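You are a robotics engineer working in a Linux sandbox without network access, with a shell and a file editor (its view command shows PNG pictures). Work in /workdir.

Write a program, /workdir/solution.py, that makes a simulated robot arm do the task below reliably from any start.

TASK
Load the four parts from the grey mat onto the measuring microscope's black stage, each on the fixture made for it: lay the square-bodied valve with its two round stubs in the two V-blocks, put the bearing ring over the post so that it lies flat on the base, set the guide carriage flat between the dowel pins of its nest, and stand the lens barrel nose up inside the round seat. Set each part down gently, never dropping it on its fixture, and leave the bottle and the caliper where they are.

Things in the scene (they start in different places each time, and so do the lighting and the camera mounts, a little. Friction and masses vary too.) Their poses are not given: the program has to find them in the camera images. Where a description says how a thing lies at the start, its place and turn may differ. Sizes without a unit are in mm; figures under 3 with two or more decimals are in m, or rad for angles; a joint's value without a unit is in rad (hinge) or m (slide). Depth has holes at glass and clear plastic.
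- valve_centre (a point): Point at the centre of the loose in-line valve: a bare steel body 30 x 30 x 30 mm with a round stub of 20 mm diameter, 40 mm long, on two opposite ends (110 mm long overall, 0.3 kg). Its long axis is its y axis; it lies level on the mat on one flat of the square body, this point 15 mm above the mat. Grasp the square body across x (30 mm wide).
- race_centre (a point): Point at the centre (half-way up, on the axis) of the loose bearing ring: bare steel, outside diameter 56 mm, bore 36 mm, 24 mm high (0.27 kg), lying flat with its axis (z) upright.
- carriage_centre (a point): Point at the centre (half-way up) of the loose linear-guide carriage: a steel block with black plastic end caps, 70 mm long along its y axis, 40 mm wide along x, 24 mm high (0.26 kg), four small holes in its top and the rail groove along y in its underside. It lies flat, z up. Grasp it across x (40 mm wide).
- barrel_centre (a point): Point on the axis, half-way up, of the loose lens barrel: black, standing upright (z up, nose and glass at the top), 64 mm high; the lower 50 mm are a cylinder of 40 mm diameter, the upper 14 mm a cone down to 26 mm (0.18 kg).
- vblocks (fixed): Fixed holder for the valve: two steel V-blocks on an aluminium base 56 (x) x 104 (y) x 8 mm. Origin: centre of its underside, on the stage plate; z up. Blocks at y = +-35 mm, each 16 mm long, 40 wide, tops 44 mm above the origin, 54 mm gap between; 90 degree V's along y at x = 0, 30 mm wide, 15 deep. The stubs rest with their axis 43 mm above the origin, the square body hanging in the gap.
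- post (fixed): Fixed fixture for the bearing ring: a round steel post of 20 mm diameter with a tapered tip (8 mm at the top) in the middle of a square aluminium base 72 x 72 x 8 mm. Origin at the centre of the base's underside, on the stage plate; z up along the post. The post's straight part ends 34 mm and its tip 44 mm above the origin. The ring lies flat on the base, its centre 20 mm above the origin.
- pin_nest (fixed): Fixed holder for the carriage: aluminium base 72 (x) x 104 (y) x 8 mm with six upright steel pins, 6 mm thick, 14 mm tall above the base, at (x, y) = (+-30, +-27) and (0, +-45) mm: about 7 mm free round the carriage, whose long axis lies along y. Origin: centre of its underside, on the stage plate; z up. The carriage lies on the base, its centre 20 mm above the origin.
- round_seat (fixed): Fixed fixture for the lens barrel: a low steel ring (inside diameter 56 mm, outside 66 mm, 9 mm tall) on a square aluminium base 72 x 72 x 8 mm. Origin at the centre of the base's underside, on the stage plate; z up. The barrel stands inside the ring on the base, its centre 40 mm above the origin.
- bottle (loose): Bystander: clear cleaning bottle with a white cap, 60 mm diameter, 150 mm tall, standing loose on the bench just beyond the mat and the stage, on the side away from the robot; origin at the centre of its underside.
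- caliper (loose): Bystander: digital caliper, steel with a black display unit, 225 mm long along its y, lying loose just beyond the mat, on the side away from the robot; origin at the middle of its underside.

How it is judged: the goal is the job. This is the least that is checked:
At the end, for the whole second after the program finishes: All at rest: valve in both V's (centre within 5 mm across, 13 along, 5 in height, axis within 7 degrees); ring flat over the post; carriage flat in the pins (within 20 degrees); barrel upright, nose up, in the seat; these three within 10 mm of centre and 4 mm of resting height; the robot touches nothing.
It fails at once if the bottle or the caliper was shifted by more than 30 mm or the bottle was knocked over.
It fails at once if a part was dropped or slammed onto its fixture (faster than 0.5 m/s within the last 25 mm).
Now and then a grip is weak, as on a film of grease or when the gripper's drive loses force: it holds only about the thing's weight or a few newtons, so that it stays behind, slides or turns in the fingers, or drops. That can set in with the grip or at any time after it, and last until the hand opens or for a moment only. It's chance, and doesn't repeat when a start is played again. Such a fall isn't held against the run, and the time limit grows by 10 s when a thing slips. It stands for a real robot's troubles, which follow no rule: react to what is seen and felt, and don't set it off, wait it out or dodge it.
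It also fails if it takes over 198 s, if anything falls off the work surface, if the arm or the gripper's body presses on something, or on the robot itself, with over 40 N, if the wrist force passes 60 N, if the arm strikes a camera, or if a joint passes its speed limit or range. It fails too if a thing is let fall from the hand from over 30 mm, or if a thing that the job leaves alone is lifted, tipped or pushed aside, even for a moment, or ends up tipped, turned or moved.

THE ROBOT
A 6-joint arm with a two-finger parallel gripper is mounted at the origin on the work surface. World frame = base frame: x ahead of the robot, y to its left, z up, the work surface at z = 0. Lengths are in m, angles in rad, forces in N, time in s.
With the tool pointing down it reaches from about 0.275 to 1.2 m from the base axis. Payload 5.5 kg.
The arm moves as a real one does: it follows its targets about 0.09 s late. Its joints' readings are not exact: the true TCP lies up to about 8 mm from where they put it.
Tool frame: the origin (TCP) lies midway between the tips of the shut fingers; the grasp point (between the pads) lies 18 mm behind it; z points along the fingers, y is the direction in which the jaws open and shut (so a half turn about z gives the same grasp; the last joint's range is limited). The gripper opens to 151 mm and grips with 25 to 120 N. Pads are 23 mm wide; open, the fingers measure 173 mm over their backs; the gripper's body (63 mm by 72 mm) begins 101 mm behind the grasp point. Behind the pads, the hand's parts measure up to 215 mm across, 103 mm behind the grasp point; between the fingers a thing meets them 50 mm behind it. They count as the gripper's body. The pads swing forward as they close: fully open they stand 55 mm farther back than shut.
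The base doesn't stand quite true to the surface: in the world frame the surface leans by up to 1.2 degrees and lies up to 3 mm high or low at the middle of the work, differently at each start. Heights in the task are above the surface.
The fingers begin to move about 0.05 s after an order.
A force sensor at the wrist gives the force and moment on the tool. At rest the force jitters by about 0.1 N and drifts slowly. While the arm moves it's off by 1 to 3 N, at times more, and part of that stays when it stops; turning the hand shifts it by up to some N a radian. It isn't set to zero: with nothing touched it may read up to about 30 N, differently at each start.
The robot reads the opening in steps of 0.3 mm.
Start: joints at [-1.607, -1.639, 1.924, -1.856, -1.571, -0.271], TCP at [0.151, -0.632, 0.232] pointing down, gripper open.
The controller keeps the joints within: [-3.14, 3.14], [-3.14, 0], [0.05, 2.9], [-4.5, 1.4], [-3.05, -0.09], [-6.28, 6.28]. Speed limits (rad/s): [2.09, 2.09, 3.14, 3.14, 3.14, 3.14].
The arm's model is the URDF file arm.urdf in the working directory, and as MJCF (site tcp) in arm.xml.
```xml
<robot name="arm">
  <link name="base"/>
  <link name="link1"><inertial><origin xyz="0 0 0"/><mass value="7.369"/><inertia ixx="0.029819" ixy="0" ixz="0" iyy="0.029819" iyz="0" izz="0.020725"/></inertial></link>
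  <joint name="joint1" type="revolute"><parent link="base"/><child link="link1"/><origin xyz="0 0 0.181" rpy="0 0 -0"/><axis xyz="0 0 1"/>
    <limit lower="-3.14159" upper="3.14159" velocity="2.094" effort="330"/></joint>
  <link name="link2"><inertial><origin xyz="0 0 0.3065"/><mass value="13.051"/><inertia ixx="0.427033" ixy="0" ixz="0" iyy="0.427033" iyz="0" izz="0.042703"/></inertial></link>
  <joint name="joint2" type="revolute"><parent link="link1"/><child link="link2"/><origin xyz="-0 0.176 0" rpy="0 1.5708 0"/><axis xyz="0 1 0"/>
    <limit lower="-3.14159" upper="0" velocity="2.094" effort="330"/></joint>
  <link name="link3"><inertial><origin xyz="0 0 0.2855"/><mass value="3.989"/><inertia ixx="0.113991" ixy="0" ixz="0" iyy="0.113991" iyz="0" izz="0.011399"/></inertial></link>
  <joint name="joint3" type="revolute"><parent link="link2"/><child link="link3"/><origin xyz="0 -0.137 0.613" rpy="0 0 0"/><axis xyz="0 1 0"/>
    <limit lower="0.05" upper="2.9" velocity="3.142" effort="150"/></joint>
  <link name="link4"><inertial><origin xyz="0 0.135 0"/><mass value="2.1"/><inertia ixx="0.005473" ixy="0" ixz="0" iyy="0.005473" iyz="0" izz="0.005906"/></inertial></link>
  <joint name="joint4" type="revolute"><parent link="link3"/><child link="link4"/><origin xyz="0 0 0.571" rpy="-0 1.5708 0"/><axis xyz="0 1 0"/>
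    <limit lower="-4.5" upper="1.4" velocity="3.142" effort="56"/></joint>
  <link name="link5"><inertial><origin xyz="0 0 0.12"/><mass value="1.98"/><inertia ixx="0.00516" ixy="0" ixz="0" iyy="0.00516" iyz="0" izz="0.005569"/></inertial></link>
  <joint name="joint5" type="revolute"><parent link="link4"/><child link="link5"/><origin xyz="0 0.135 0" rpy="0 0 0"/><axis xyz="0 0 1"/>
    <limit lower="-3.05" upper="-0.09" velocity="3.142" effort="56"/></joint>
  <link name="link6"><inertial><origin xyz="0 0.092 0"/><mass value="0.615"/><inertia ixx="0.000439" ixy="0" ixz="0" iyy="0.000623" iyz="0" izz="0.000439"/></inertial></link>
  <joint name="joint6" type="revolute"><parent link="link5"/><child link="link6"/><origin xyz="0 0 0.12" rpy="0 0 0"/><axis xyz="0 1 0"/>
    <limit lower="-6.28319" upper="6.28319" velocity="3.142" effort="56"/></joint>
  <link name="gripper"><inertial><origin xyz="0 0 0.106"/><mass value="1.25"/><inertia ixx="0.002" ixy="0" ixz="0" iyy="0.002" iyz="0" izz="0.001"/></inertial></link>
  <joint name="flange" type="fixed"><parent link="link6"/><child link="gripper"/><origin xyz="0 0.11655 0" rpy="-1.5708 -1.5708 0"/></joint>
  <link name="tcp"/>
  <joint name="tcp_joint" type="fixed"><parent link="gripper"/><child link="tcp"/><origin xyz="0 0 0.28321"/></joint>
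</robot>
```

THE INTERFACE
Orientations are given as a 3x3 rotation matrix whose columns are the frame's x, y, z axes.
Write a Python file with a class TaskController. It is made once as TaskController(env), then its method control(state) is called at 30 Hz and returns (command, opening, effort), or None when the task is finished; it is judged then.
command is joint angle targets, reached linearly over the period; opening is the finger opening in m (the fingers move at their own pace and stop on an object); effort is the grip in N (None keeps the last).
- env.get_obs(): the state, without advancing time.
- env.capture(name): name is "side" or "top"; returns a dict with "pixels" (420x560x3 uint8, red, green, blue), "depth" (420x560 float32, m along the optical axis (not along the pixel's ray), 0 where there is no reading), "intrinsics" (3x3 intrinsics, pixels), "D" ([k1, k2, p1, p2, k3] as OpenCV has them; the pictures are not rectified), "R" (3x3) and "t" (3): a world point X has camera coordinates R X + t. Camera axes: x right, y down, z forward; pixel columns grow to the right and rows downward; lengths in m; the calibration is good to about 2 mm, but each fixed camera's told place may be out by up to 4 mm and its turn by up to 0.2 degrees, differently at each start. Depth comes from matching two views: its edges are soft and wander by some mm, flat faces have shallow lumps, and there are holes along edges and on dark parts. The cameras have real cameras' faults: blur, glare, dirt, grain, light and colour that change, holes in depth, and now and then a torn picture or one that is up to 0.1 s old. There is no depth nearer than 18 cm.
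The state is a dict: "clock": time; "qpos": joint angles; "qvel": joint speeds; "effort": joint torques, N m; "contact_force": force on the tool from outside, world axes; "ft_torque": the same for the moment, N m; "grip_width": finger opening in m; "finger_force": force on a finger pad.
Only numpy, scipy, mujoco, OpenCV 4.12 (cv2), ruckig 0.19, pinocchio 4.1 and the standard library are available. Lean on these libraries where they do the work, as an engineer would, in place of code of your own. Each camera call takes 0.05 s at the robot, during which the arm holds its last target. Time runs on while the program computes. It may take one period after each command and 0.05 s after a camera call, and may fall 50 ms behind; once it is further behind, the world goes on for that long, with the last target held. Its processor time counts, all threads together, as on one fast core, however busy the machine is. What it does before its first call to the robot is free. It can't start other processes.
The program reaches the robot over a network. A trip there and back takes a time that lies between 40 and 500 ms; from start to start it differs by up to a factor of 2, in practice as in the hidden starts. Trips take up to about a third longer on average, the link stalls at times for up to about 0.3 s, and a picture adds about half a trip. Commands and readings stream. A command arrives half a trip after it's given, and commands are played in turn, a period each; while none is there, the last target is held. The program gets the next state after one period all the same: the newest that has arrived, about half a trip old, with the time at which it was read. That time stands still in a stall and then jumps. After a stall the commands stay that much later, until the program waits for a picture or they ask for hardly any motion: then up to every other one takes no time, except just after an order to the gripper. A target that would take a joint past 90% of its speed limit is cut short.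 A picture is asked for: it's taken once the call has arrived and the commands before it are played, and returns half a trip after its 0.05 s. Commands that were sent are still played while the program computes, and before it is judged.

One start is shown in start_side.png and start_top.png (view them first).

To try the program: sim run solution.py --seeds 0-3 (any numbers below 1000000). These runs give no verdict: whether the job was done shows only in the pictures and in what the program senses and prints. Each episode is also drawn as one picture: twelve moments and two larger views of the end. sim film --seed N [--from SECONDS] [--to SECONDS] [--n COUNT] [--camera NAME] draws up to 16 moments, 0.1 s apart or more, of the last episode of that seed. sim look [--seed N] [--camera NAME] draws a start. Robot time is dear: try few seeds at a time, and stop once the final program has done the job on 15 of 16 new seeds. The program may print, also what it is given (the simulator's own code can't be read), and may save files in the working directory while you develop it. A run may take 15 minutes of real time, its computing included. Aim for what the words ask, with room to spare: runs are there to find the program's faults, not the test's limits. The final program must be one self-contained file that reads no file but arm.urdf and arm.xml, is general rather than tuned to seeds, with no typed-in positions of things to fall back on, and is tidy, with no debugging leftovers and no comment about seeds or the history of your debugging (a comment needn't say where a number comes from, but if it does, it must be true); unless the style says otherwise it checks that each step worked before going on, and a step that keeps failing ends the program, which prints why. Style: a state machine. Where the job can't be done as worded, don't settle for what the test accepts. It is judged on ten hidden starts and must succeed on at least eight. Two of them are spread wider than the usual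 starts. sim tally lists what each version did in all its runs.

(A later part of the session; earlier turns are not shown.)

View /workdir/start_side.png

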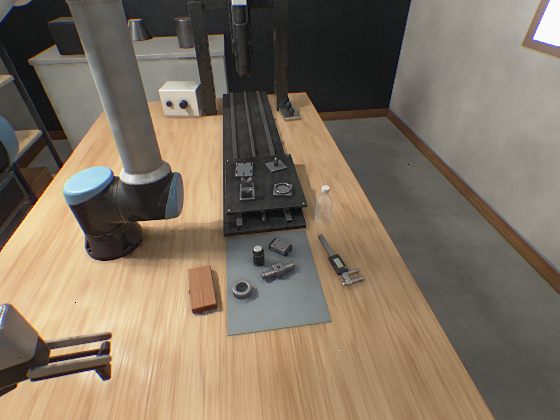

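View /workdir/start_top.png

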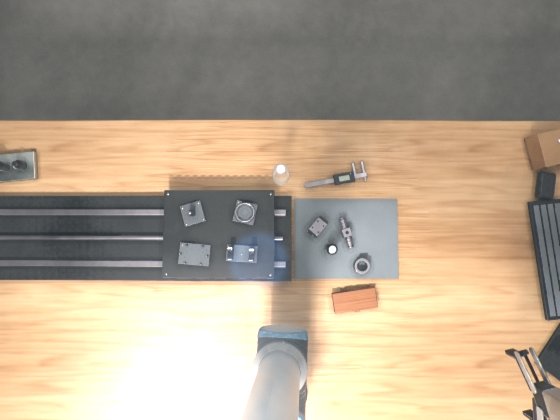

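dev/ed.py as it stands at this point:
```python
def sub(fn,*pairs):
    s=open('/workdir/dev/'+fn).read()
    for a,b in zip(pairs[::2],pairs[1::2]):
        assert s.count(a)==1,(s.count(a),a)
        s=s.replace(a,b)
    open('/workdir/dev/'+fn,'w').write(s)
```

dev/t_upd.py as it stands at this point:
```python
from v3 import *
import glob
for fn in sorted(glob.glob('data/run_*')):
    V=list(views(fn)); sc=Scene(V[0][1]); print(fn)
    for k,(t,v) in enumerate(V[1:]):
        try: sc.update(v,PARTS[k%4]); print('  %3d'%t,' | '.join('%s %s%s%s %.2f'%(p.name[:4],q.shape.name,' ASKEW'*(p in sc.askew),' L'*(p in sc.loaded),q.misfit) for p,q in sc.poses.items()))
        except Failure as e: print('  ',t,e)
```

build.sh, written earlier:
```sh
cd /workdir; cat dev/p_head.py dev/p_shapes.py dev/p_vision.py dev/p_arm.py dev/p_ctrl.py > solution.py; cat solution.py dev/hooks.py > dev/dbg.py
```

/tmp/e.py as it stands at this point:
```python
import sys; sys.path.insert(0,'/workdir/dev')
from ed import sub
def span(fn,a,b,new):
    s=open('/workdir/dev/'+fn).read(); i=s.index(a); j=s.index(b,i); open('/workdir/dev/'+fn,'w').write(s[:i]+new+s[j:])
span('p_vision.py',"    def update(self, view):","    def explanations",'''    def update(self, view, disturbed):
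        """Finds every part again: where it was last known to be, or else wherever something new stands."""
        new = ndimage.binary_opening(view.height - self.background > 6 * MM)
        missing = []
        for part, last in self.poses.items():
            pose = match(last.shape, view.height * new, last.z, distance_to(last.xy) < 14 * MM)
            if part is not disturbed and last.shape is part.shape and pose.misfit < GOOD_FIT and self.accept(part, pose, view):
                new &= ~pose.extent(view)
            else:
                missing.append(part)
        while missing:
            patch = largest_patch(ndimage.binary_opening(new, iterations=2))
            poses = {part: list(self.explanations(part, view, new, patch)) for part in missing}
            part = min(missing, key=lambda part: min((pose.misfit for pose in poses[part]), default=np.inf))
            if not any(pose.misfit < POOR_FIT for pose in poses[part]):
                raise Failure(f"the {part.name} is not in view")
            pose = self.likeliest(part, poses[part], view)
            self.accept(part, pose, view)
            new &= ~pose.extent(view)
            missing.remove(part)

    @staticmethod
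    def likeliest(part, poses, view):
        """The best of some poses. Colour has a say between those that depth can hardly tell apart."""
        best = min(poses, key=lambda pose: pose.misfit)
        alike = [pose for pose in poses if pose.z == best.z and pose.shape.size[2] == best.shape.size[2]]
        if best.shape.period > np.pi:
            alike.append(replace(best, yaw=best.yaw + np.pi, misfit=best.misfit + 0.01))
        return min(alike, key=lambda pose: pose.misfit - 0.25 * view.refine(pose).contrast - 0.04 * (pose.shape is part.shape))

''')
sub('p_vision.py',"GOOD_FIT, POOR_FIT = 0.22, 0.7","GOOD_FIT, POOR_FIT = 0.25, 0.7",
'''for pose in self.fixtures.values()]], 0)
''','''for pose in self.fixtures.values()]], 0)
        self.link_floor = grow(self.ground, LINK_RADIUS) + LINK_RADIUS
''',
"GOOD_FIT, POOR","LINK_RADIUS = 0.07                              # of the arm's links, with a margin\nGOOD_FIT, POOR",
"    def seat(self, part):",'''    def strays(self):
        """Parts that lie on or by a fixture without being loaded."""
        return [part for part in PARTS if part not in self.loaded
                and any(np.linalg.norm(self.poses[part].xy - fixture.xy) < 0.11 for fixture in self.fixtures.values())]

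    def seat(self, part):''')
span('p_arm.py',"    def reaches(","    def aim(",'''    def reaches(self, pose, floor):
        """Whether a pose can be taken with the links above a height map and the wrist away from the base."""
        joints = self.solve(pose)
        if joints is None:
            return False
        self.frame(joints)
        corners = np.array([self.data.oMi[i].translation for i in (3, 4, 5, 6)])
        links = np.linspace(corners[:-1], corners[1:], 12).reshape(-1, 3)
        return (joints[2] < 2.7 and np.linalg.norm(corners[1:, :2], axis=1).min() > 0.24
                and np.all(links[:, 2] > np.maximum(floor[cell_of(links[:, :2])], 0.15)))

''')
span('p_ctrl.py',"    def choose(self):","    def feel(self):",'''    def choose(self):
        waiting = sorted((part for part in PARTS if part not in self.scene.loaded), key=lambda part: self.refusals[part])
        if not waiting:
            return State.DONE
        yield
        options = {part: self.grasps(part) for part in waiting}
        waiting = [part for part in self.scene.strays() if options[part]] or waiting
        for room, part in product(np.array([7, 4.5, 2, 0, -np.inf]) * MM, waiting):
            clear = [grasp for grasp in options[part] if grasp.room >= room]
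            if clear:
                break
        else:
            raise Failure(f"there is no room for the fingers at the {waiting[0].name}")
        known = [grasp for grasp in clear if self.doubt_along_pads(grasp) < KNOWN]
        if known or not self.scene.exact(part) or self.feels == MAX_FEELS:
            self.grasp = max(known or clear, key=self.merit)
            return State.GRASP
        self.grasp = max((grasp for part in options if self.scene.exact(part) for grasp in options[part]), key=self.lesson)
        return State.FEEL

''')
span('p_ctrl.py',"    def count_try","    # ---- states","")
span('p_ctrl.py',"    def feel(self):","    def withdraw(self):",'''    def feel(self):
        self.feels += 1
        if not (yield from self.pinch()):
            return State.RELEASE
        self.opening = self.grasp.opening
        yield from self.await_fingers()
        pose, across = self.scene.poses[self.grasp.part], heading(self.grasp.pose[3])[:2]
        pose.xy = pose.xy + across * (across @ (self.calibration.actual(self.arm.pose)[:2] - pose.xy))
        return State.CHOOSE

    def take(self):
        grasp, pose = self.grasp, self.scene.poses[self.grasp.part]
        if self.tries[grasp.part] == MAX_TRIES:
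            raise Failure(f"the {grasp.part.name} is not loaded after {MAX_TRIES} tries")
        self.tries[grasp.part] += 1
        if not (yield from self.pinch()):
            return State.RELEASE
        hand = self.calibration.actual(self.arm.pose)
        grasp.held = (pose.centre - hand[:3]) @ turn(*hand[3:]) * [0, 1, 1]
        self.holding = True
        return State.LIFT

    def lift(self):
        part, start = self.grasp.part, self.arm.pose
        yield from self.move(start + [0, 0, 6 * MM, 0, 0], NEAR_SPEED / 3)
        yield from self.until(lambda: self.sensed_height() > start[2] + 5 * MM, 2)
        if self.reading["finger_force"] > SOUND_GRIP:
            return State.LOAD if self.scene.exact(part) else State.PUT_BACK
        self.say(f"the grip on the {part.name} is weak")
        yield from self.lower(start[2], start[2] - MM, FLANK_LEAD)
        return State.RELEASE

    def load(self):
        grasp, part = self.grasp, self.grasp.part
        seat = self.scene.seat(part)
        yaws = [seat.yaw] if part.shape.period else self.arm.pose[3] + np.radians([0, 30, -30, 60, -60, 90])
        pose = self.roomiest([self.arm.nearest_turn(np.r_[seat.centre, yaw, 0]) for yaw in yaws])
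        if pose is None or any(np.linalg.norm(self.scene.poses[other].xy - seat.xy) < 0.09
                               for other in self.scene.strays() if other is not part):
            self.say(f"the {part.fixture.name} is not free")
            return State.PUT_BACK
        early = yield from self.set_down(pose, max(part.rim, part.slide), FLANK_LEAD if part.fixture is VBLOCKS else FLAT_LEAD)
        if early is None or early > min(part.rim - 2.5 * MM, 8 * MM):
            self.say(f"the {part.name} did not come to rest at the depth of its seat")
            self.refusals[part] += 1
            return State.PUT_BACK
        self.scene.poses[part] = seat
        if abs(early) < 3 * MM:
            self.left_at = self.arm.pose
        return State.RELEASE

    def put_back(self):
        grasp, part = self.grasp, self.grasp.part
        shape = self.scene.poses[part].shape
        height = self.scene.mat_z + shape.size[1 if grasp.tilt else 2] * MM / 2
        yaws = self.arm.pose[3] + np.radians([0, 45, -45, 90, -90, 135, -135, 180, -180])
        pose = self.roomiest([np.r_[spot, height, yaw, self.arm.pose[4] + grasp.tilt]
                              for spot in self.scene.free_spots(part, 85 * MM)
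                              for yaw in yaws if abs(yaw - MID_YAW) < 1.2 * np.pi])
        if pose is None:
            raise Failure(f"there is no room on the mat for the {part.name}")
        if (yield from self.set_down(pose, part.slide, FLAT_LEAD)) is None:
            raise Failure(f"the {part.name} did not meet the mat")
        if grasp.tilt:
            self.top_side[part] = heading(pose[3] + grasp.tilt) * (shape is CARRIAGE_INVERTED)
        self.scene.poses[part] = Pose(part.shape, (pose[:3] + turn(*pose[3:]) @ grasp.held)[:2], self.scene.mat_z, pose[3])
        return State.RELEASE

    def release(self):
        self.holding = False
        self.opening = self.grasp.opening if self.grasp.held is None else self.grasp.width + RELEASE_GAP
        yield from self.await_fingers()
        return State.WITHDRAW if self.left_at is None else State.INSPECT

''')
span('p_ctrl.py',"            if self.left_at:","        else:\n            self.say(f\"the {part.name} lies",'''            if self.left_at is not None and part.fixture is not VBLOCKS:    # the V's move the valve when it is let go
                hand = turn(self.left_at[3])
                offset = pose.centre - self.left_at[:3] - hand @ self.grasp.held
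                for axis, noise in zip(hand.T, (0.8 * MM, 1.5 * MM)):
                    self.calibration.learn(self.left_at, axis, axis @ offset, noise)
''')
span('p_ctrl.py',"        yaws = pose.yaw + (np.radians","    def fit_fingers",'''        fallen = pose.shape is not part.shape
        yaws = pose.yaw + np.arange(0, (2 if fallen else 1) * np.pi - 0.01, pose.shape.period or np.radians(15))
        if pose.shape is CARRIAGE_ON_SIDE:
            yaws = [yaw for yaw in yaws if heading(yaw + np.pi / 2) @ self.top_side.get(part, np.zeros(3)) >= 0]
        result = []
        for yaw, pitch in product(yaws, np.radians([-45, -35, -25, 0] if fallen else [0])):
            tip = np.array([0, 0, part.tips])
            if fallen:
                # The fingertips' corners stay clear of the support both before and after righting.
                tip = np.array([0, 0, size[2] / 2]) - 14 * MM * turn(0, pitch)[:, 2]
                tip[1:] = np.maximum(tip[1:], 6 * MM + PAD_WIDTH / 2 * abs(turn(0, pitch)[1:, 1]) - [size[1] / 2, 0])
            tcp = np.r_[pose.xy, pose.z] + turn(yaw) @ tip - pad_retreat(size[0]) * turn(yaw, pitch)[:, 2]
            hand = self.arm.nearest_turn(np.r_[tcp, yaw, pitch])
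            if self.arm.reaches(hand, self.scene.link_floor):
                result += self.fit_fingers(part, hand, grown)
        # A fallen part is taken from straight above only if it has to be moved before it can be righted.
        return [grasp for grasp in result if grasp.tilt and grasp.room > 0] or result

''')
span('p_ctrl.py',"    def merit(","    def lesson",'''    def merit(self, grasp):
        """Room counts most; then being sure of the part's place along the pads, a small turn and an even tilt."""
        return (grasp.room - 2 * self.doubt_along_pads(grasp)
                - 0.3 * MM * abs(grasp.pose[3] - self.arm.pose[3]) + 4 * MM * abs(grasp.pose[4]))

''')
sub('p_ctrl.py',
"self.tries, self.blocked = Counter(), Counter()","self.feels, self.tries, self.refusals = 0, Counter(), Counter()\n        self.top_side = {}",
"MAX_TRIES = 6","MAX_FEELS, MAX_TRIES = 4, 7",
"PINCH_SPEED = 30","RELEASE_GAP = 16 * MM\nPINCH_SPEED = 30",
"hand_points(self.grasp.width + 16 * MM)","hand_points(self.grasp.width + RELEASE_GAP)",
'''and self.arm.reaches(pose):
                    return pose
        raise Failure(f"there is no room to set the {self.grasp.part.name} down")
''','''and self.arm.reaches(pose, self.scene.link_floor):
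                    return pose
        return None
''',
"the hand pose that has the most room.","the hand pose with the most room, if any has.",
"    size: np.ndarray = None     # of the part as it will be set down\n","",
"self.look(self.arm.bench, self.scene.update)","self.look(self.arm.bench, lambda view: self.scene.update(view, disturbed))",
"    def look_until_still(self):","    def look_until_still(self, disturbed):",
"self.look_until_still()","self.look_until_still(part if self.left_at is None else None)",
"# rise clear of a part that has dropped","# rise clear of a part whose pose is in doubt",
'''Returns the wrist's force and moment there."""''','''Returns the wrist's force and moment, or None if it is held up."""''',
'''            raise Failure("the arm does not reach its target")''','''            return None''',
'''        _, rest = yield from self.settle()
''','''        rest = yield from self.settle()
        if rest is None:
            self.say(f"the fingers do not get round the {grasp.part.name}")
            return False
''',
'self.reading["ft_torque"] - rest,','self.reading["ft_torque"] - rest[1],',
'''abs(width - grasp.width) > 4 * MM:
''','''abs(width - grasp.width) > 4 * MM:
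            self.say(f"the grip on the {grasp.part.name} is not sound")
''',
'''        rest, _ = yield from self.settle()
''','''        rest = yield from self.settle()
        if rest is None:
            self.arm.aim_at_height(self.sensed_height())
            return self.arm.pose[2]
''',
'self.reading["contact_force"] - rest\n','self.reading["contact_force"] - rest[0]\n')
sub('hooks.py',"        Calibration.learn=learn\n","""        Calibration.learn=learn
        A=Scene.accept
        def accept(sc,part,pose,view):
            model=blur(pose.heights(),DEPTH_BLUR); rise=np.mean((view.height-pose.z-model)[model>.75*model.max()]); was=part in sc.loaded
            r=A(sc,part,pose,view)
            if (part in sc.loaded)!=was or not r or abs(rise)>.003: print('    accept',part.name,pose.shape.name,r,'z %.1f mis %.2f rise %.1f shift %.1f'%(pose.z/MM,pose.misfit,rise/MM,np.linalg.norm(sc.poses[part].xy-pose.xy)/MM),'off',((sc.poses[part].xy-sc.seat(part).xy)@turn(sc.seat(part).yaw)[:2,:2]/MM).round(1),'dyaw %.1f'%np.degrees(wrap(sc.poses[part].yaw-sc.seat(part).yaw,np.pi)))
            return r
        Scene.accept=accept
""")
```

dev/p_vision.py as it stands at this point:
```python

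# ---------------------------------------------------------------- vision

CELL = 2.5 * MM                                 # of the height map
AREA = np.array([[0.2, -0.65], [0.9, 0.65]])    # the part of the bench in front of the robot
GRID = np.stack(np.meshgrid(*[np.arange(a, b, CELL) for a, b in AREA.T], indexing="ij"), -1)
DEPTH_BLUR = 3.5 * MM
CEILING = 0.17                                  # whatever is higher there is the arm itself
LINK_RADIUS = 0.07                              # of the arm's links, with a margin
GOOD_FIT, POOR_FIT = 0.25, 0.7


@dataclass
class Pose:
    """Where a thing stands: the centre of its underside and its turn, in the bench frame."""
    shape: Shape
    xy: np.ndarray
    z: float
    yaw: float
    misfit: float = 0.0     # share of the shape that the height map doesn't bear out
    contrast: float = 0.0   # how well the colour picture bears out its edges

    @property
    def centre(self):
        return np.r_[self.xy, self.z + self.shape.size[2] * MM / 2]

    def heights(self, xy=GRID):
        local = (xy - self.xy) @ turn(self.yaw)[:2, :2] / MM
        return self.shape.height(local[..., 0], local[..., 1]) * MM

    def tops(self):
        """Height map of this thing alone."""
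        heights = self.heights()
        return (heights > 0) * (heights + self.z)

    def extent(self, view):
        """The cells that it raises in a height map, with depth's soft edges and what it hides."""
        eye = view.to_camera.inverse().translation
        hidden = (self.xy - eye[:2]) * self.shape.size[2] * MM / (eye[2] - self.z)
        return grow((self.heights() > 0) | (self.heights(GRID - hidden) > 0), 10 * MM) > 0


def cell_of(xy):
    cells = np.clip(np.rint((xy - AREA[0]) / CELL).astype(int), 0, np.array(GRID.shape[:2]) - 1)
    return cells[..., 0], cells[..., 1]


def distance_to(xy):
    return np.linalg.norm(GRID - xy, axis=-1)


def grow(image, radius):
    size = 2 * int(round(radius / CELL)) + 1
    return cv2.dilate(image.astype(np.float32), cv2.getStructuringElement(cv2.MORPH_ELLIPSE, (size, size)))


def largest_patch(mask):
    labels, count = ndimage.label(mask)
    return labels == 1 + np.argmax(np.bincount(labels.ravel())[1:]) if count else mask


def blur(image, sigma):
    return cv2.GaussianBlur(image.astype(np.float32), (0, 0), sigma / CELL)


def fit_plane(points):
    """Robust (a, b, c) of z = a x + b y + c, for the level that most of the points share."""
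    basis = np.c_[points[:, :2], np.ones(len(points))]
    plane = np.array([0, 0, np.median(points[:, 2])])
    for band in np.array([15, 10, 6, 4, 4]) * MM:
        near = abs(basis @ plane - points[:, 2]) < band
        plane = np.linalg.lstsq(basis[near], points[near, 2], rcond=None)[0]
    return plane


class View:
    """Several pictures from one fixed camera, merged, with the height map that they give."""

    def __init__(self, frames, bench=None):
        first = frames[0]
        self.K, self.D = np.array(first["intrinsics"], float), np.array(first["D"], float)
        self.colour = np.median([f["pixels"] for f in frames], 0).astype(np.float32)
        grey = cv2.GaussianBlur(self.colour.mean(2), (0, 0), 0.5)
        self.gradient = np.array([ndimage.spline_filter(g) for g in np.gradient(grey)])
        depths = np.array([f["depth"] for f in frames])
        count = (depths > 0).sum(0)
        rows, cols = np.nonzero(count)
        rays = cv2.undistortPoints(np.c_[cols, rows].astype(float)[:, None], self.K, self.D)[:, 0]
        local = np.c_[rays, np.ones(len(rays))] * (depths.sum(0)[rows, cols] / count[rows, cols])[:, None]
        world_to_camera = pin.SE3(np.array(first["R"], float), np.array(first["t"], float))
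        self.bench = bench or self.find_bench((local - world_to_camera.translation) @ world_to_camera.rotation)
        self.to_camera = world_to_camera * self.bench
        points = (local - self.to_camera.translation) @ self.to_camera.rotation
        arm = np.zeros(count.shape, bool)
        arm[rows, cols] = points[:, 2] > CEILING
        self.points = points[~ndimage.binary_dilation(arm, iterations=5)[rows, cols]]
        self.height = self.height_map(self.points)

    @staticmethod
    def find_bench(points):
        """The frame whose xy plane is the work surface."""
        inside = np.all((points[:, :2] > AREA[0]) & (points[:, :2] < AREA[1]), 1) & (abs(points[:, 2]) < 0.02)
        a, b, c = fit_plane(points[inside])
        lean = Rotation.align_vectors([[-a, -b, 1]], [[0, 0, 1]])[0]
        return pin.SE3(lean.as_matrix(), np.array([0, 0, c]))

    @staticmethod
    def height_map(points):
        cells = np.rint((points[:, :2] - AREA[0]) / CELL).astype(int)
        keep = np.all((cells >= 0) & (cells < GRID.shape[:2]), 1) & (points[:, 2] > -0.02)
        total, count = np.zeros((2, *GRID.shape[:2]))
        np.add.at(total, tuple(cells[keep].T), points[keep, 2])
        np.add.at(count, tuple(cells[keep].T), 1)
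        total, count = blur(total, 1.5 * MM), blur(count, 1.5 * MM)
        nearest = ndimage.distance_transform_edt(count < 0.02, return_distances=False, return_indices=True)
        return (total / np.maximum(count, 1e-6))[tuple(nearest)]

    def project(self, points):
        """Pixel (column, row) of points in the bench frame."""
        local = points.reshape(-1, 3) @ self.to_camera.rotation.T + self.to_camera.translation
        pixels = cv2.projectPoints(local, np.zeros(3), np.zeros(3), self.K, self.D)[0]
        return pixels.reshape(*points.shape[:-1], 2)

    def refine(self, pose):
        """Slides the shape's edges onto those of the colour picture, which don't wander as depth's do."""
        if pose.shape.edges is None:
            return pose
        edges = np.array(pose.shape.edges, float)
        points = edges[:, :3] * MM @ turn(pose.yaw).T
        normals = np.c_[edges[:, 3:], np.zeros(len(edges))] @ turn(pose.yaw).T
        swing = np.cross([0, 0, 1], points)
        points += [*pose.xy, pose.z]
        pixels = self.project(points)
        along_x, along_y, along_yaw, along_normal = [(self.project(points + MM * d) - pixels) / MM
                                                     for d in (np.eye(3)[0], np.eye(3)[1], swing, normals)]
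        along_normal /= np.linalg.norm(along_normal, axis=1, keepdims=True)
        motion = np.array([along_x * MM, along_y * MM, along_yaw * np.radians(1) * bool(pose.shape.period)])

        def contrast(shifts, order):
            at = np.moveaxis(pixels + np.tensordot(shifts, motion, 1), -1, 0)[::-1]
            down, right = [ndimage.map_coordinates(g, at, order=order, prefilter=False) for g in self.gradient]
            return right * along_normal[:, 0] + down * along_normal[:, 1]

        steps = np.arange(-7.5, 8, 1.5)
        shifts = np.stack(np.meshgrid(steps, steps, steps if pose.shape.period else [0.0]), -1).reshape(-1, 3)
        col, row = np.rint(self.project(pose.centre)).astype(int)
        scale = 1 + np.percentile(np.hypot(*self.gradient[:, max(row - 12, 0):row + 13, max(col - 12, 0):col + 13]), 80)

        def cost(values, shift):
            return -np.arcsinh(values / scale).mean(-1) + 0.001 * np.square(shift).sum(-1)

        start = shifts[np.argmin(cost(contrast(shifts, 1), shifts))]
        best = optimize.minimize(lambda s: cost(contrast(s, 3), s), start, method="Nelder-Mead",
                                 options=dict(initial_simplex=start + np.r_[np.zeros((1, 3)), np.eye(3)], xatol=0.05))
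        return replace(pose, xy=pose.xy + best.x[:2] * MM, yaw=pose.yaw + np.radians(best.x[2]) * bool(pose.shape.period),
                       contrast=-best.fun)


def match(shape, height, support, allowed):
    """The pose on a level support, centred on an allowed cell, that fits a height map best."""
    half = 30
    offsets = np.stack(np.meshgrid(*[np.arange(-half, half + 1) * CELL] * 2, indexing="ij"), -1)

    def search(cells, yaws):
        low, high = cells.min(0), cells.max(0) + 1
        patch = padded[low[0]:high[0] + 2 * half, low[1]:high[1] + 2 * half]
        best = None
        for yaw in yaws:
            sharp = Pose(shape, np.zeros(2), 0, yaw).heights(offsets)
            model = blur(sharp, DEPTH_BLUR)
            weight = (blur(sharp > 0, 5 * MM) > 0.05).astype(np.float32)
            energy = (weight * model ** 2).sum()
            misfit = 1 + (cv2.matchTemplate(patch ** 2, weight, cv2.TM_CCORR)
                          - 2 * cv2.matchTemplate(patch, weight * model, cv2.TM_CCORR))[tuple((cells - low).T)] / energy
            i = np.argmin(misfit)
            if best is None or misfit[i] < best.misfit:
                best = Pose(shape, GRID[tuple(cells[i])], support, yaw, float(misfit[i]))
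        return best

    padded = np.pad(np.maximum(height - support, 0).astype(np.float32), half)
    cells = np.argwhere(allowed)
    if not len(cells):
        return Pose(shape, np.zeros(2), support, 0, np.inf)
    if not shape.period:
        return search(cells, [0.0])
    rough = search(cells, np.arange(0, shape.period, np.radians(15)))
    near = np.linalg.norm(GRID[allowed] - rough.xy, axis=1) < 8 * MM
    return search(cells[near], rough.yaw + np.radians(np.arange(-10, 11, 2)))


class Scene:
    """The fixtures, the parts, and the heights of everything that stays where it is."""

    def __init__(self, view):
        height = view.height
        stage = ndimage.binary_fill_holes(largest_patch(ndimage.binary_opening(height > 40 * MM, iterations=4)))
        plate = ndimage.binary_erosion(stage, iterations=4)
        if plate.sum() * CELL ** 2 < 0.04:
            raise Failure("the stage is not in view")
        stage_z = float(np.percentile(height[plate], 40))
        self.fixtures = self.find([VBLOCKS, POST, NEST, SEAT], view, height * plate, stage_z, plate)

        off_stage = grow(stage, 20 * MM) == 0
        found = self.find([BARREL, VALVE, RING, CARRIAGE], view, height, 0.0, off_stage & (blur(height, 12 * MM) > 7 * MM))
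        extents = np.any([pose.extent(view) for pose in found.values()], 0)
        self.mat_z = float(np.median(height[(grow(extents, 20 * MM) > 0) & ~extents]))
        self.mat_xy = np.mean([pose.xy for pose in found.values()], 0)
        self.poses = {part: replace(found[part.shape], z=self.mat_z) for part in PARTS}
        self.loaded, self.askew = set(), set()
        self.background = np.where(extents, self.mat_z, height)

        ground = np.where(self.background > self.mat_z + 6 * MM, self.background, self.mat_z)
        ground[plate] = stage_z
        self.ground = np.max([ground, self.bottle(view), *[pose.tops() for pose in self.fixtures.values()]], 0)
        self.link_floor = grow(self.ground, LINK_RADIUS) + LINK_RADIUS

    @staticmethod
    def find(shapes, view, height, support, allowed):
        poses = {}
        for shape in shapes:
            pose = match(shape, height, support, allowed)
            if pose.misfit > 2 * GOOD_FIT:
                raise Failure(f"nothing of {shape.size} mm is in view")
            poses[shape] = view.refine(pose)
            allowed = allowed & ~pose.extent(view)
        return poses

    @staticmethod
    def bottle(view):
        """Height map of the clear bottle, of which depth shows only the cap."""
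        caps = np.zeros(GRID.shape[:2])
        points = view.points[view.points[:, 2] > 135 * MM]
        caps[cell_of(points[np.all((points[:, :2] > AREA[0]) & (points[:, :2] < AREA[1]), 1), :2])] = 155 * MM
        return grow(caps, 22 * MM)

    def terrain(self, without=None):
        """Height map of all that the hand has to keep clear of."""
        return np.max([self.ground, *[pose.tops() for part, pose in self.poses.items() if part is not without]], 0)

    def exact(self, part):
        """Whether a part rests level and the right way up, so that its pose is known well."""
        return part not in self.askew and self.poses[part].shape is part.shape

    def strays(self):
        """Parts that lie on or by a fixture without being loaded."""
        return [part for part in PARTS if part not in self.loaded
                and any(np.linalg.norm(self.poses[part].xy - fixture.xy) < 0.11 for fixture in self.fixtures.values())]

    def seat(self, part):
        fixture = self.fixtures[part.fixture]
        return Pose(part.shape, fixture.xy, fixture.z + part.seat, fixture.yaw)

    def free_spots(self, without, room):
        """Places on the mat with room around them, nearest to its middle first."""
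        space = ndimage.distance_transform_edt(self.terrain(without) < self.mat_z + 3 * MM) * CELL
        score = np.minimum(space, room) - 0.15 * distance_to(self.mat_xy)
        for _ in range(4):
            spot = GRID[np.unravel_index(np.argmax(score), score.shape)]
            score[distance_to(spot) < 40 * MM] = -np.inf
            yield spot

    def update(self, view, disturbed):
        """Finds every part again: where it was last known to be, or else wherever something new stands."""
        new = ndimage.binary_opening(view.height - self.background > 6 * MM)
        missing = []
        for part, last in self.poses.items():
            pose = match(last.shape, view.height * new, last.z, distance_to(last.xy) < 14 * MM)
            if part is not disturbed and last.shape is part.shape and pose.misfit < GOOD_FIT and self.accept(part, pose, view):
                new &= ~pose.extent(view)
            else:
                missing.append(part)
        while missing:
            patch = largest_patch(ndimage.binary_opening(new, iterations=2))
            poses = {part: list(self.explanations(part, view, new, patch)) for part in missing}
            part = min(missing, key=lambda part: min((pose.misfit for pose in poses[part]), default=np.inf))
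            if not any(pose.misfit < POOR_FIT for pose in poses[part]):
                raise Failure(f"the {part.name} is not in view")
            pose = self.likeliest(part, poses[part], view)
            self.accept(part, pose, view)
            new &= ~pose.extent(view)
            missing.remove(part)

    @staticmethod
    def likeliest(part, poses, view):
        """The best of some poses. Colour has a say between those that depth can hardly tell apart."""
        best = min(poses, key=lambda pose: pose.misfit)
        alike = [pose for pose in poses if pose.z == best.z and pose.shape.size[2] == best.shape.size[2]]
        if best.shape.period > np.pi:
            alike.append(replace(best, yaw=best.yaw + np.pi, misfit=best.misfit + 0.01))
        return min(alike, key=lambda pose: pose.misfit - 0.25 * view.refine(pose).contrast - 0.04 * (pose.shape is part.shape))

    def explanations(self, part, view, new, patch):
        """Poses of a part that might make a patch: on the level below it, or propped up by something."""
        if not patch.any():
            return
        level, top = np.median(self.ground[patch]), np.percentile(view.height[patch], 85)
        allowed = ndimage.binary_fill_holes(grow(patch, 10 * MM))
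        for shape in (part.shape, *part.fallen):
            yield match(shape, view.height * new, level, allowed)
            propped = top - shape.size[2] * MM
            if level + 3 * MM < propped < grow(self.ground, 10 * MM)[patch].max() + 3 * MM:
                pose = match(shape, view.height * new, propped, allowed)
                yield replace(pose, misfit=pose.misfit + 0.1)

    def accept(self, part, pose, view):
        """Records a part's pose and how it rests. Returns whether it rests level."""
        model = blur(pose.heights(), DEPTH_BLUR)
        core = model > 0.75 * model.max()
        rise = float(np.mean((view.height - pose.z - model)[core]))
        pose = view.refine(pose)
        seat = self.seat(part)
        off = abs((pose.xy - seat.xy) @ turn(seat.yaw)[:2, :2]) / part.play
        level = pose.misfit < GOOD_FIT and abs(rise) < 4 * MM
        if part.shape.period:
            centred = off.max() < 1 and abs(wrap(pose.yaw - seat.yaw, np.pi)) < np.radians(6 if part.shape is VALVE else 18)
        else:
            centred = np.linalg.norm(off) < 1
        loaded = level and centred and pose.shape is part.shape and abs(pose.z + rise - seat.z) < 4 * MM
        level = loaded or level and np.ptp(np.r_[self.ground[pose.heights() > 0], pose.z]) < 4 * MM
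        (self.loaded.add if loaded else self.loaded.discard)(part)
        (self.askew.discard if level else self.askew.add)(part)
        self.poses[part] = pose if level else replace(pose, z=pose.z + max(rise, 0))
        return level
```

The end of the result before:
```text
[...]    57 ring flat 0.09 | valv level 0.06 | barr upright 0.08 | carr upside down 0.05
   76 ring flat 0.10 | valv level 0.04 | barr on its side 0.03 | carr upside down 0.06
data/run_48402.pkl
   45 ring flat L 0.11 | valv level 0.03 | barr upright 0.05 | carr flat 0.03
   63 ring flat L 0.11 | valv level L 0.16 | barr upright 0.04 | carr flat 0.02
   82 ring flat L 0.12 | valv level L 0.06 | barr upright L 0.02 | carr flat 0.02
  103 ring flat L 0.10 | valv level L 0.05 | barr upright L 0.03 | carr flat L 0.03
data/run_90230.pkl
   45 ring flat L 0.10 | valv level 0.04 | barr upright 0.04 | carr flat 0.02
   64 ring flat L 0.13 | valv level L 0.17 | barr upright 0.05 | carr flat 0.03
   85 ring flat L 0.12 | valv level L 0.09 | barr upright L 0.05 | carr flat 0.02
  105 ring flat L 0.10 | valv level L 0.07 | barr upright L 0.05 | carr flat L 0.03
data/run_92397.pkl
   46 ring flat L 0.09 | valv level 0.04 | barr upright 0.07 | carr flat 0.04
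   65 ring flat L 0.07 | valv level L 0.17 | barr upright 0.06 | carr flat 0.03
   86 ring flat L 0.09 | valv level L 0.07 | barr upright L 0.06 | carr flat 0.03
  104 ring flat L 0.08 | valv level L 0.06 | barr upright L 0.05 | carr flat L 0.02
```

```bash
cd /workdir; cat > /tmp/e.py <<'E'
import sys; sys.path.insert(0,'/workdir/dev')
from ed import sub
sub('p_vision.py',"make a patch: on the level below it, or propped up by something.","make a patch: in its seat, on the level below, or propped up by something.",
'''        for shape in (part.shape, *part.fallen):''','''        seat = self.seat(part)
        yield match(part.shape, view.height * new, seat.z, allowed & (distance_to(seat.xy) < 14 * MM))
        for shape in (part.shape, *part.fallen):''',
"view.height[patch], 85)","view.height[patch], 92)",
"alike = [pose for pose in poses if pose.z == best.z and pose.shape.size[2] == best.shape.size[2]]",
"alike = [pose for pose in poses if pose.misfit < best.misfit + 0.15\n                 and abs(pose.z - best.z) < MM and pose.shape.size[2] == best.shape.size[2]]")
E
python3 /tmp/e.py; sh dev/build.sh; python3 dev/t_upd.py | grep -E "ASKEW|not in|upside"
cat > /tmp/st.py <<'E'
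_B3=TaskController
class TaskController(_B3):
    """leaves parts askew on the fixtures once"""
    def load(s):
        part=s.grasp.part
        if part.name not in OFF: return (yield from super().load())
        fx,dx,dy,dyaw=OFF.pop(part.name); f=s.scene.fixtures[fx]
        c=np.r_[f.xy,f.z+.008+part.shape.size[2]*MM/2]+turn(f.yaw)@[dx*MM,dy*MM,0]
        t=s.arm.nearest_turn(np.r_[c,f.yaw+dyaw,0]); pose=np.r_[t[:3]-turn(*t[3:])@s.grasp.held,t[3:]]
        yield from s.set_down(pose,.04 if fx is VBLOCKS else .016,FLAT_LEAD)
        s.scene.poses[part]=Pose(part.shape,c[:2],f.z+.03,f.yaw+dyaw)
        return State.RELEASE
E
(cat dev/dbg.py /tmp/st.py; echo "OFF=dict(ring=(SEAT,22,0,0),carriage=(NEST,13,0,0))") > dev/dbg3.py
(cat dev/dbg.py /tmp/st.py; echo "OFF=dict(valve=(VBLOCKS,0,17,0.0))") > dev/dbg4.py
sim run dev/dbg3.py --seeds 14 | grep -v learn; sim run dev/dbg4.py --seeds 15 | grep -v learn
```

```text
   32 ring flat ASKEW 0.24 | valv level 0.03 | barr upright 0.05 | carr flat 0.04
   53 ring flat ASKEW 0.22 | valv level L 0.08 | barr upright 0.05 | carr flat 0.04
   55.5417 the barrel is not in view
   55.5417 the barrel is not in view
   55.5417 the barrel is not in view
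   61.3417 the barrel is not in view
   61.3417 the barrel is not in view
   61.3417 the barrel is not in view
  129 ring on edge 0.04 | valv level 0.03 | barr upside down 0.11 | carr flat 0.03
   57 ring flat 0.09 | valv level 0.06 | barr upright 0.08 | carr upside down 0.05
   76 ring flat 0.10 | valv level 0.04 | barr on its side 0.03 | carr upside down 0.06
seed 14: ran (160.99 s, 3.22 s of it while the program computed)
  peaks (forces smoothed over 0.04 s; joint_speed as a share of its limit): {'wrist_N': 27.27, 'joint_speed': 0.7}
  printed:
    /workdir/data/run_01717_0994
        12.8 feel carriage flat [ 0.5375 -0.0995  0.0145] yaw 94 mis 0.05 open 73 room 4.2 hand [ 0.537 -0.1    0.004 -1.506  0.   ]
        18.2 feel valve level [ 0.5119 -0.2342  0.0175] yaw 99 mis 0.06 open 54 room 4.5 hand [ 0.512 -0.234  0.005 -1.418  0.   ]
        22.7 take ring flat [ 0.6098 -0.164   0.0145] yaw 0 mis 0.09 open 98 room 10.0 hand [ 6.10e-01 -1.64e-01  1.00e-03 -2.88e+00  0.00e+00]
        34.3 set_down early 9.9 held [ 0.  -0.2 13.1] room 10.0
        accept ring flat False z 75.3 mis 0.23 rise 1.9 shift 2.8 off [-123.9   34.3] dyaw -9.0
    [ 37.2 s] the ring lies flat but askew at [0.46  0.265 0.089]
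        38.6 take ring flat [0.46   0.2647 0.0893] yaw 0 mis 0.23 open 99 room 6.0 hand [ 0.46   0.265  0.08  -1.571  0.   ]
        52.6 set_down early -1.2 held [-0.  -0.   9.1] room 6.0
    [ 55.3 s] the ring lies flat at [ 0.629 -0.17   0.015]
        56.7 take ring flat [ 0.6291 -0.1697  0.0145] yaw 0 mis 0.09 open 85 room 10.0 hand [ 6.290e-01 -1.700e-01  1.000e-03 -1.571e+00  0.000e+00]
        71.6 set_down early 1.3 held [-0.  -0.  13.1] room 10.0
        accept ring flat True z 69.9 mis 0.10 rise -0.0 shift 1.3 off [-1.6 -0.5] dyaw -9.0
    [ 74.1 s] the ring is on the post, 1.7 mm off centre
        75.4 take valve level [ 0.5119 -0.2326  0.0175] yaw 99 mis 0.04 open 58 room 8.4 hand [ 0.512 -0.233  0.005 -1.415  0.   ]
        90.8 set_down early 1.8 held [-0.  -0.  12.4] room 8.4
        accept valve level True z 89.9 mis 0.07 rise -1.4 shift 2.1 off [-1.7  0.3] dyaw 1.1
    [ 93.2 s] the valve is on the V-blocks, 1.7 mm off centre
        94.5 take barrel upright [ 0.568  -0.3059  0.0345] yaw 0 mis 0.06 open 70 room 10.0 hand [ 0.568 -0.306  0.015 -2.88   0.   ]
        110.1 set_down early 1.5 held [ 0.  -0.  19.5] room 10.0
        accept barrel upright True z 69.9 mis 0.08 rise 1.2 shift 1.2 off [0.1 0.6] dyaw -15.8
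    [112.8 s] the barrel is on the round seat, 0.6 mm off centre
        114.0 take carriage flat [ 0.5375 -0.098   0.0145] yaw 94 mis 0.04 open 67 room 10.0 hand [ 0.538 -0.098  0.004 -1.505  0.   ]
        124.1 set_down early 13.0 held [ 0.   0.  10.5] room 10.0
        accept carriage flat False z 69.9 mis 0.11 rise 7.0 shift 3.0 off [7.5 1.2] dyaw 4.4
    [127.0 s] the carriage lies flat but askew at [0.6   0.086 0.089]
        128.4 take carriage flat [0.6    0.0858 0.0888] yaw 0 mis 0.11 open 75 room 7.1 hand [ 0.6    0.086  0.078 -3.138  0.   ]
        139.1 set_down early 7.0 held [ 0.  -0.  10.5] room 7.1
    [142.3 s] the carriage lies flat at [ 0.558 -0.201  0.015]
        143.8 take carriage flat [ 0.5584 -0.2006  0.0145] yaw -1 mis 0.03 open 67 room 10.0 hand [ 0.558 -0.201  0.004 -0.02   0.   ]
        155.8 set_down early 0.9 held [-0.   0.  10.5] room 10.0
        accept carriage flat True z 69.9 mis 0.03 rise -0.1 shift 0.4 off [-0.2 -0.5] dyaw -1.2
    [158.4 s] the carriage is on the pin nest, 0.5 mm off centre
    [158.4 s] all four parts are on their fixtures
seed 14 drawn, picture: /workdir/pics/film_26_14.png
1 run
seed 15: stopped at 81.73 s: the force at the wrist passed 60 N (81.73 s, 1.48 s of it while the program computed)
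  peaks (forces smoothed over 0.04 s; joint_speed as a share of its limit): {'wrist_N': 60.79, 'joint_speed': 0.7}
  printed:
    /workdir/data/run_18352_1154
        12.7 feel carriage flat [ 0.5619 -0.1334  0.0142] yaw 149 mis 0.05 open 83 room 10.0 hand [ 0.562 -0.133  0.004 -3.688  0.   ]
        19.1 take ring flat [ 0.4719 -0.1836  0.0142] yaw 0 mis 0.14 open 98 room 10.0 hand [ 4.720e-01 -1.840e-01  1.000e-03 -2.094e+00  0.000e+00]
        38.1 set_down early -0.4 held [ 0.  -0.1 13.1] room 10.0
        accept ring flat True z 70.0 mis 0.10 rise -1.8 shift 1.7 off [-1.1  0.7] dyaw -11.3
    [ 40.6 s] the ring is on the post, 1.3 mm off centre
        42.1 take barrel upright [ 0.498  -0.2778  0.0342] yaw 0 mis 0.07 open 70 room 10.0 hand [ 0.498 -0.278  0.015 -1.047  0.   ]
        57.8 set_down early -0.4 held [-0.  -0.  19.5] room 10.0
        accept barrel upright True z 70.0 mis 0.03 rise -1.3 shift 0.7 off [0.1 1.6] dyaw -1.7
    [ 60.1 s] the barrel is on the round seat, 1.6 mm off centre
        61.6 take valve level [ 0.5493 -0.3471  0.0172] yaw 155 mis 0.05 open 59 room 10.0 hand [ 0.549 -0.347  0.005 -0.434  0.   ]
        73.0 set_down early 33.5 held [ 0.   0.  12.4] room 10.0
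        accept valve level False z 95.2 mis 0.18 rise -0.2 shift 10.4 off [ 7.4 27.8] dyaw -3.4
    [ 75.9 s] the valve lies level but askew at [0.599 0.292 0.11 ]
        77.6 take valve level [0.5986 0.2923 0.1102] yaw 8 mis 0.18 open 66 room -2.0 hand [0.599 0.292 0.11  0.135 0.   ]
seed 15 drawn, picture: /workdir/pics/film_27_15.png
1 run
```

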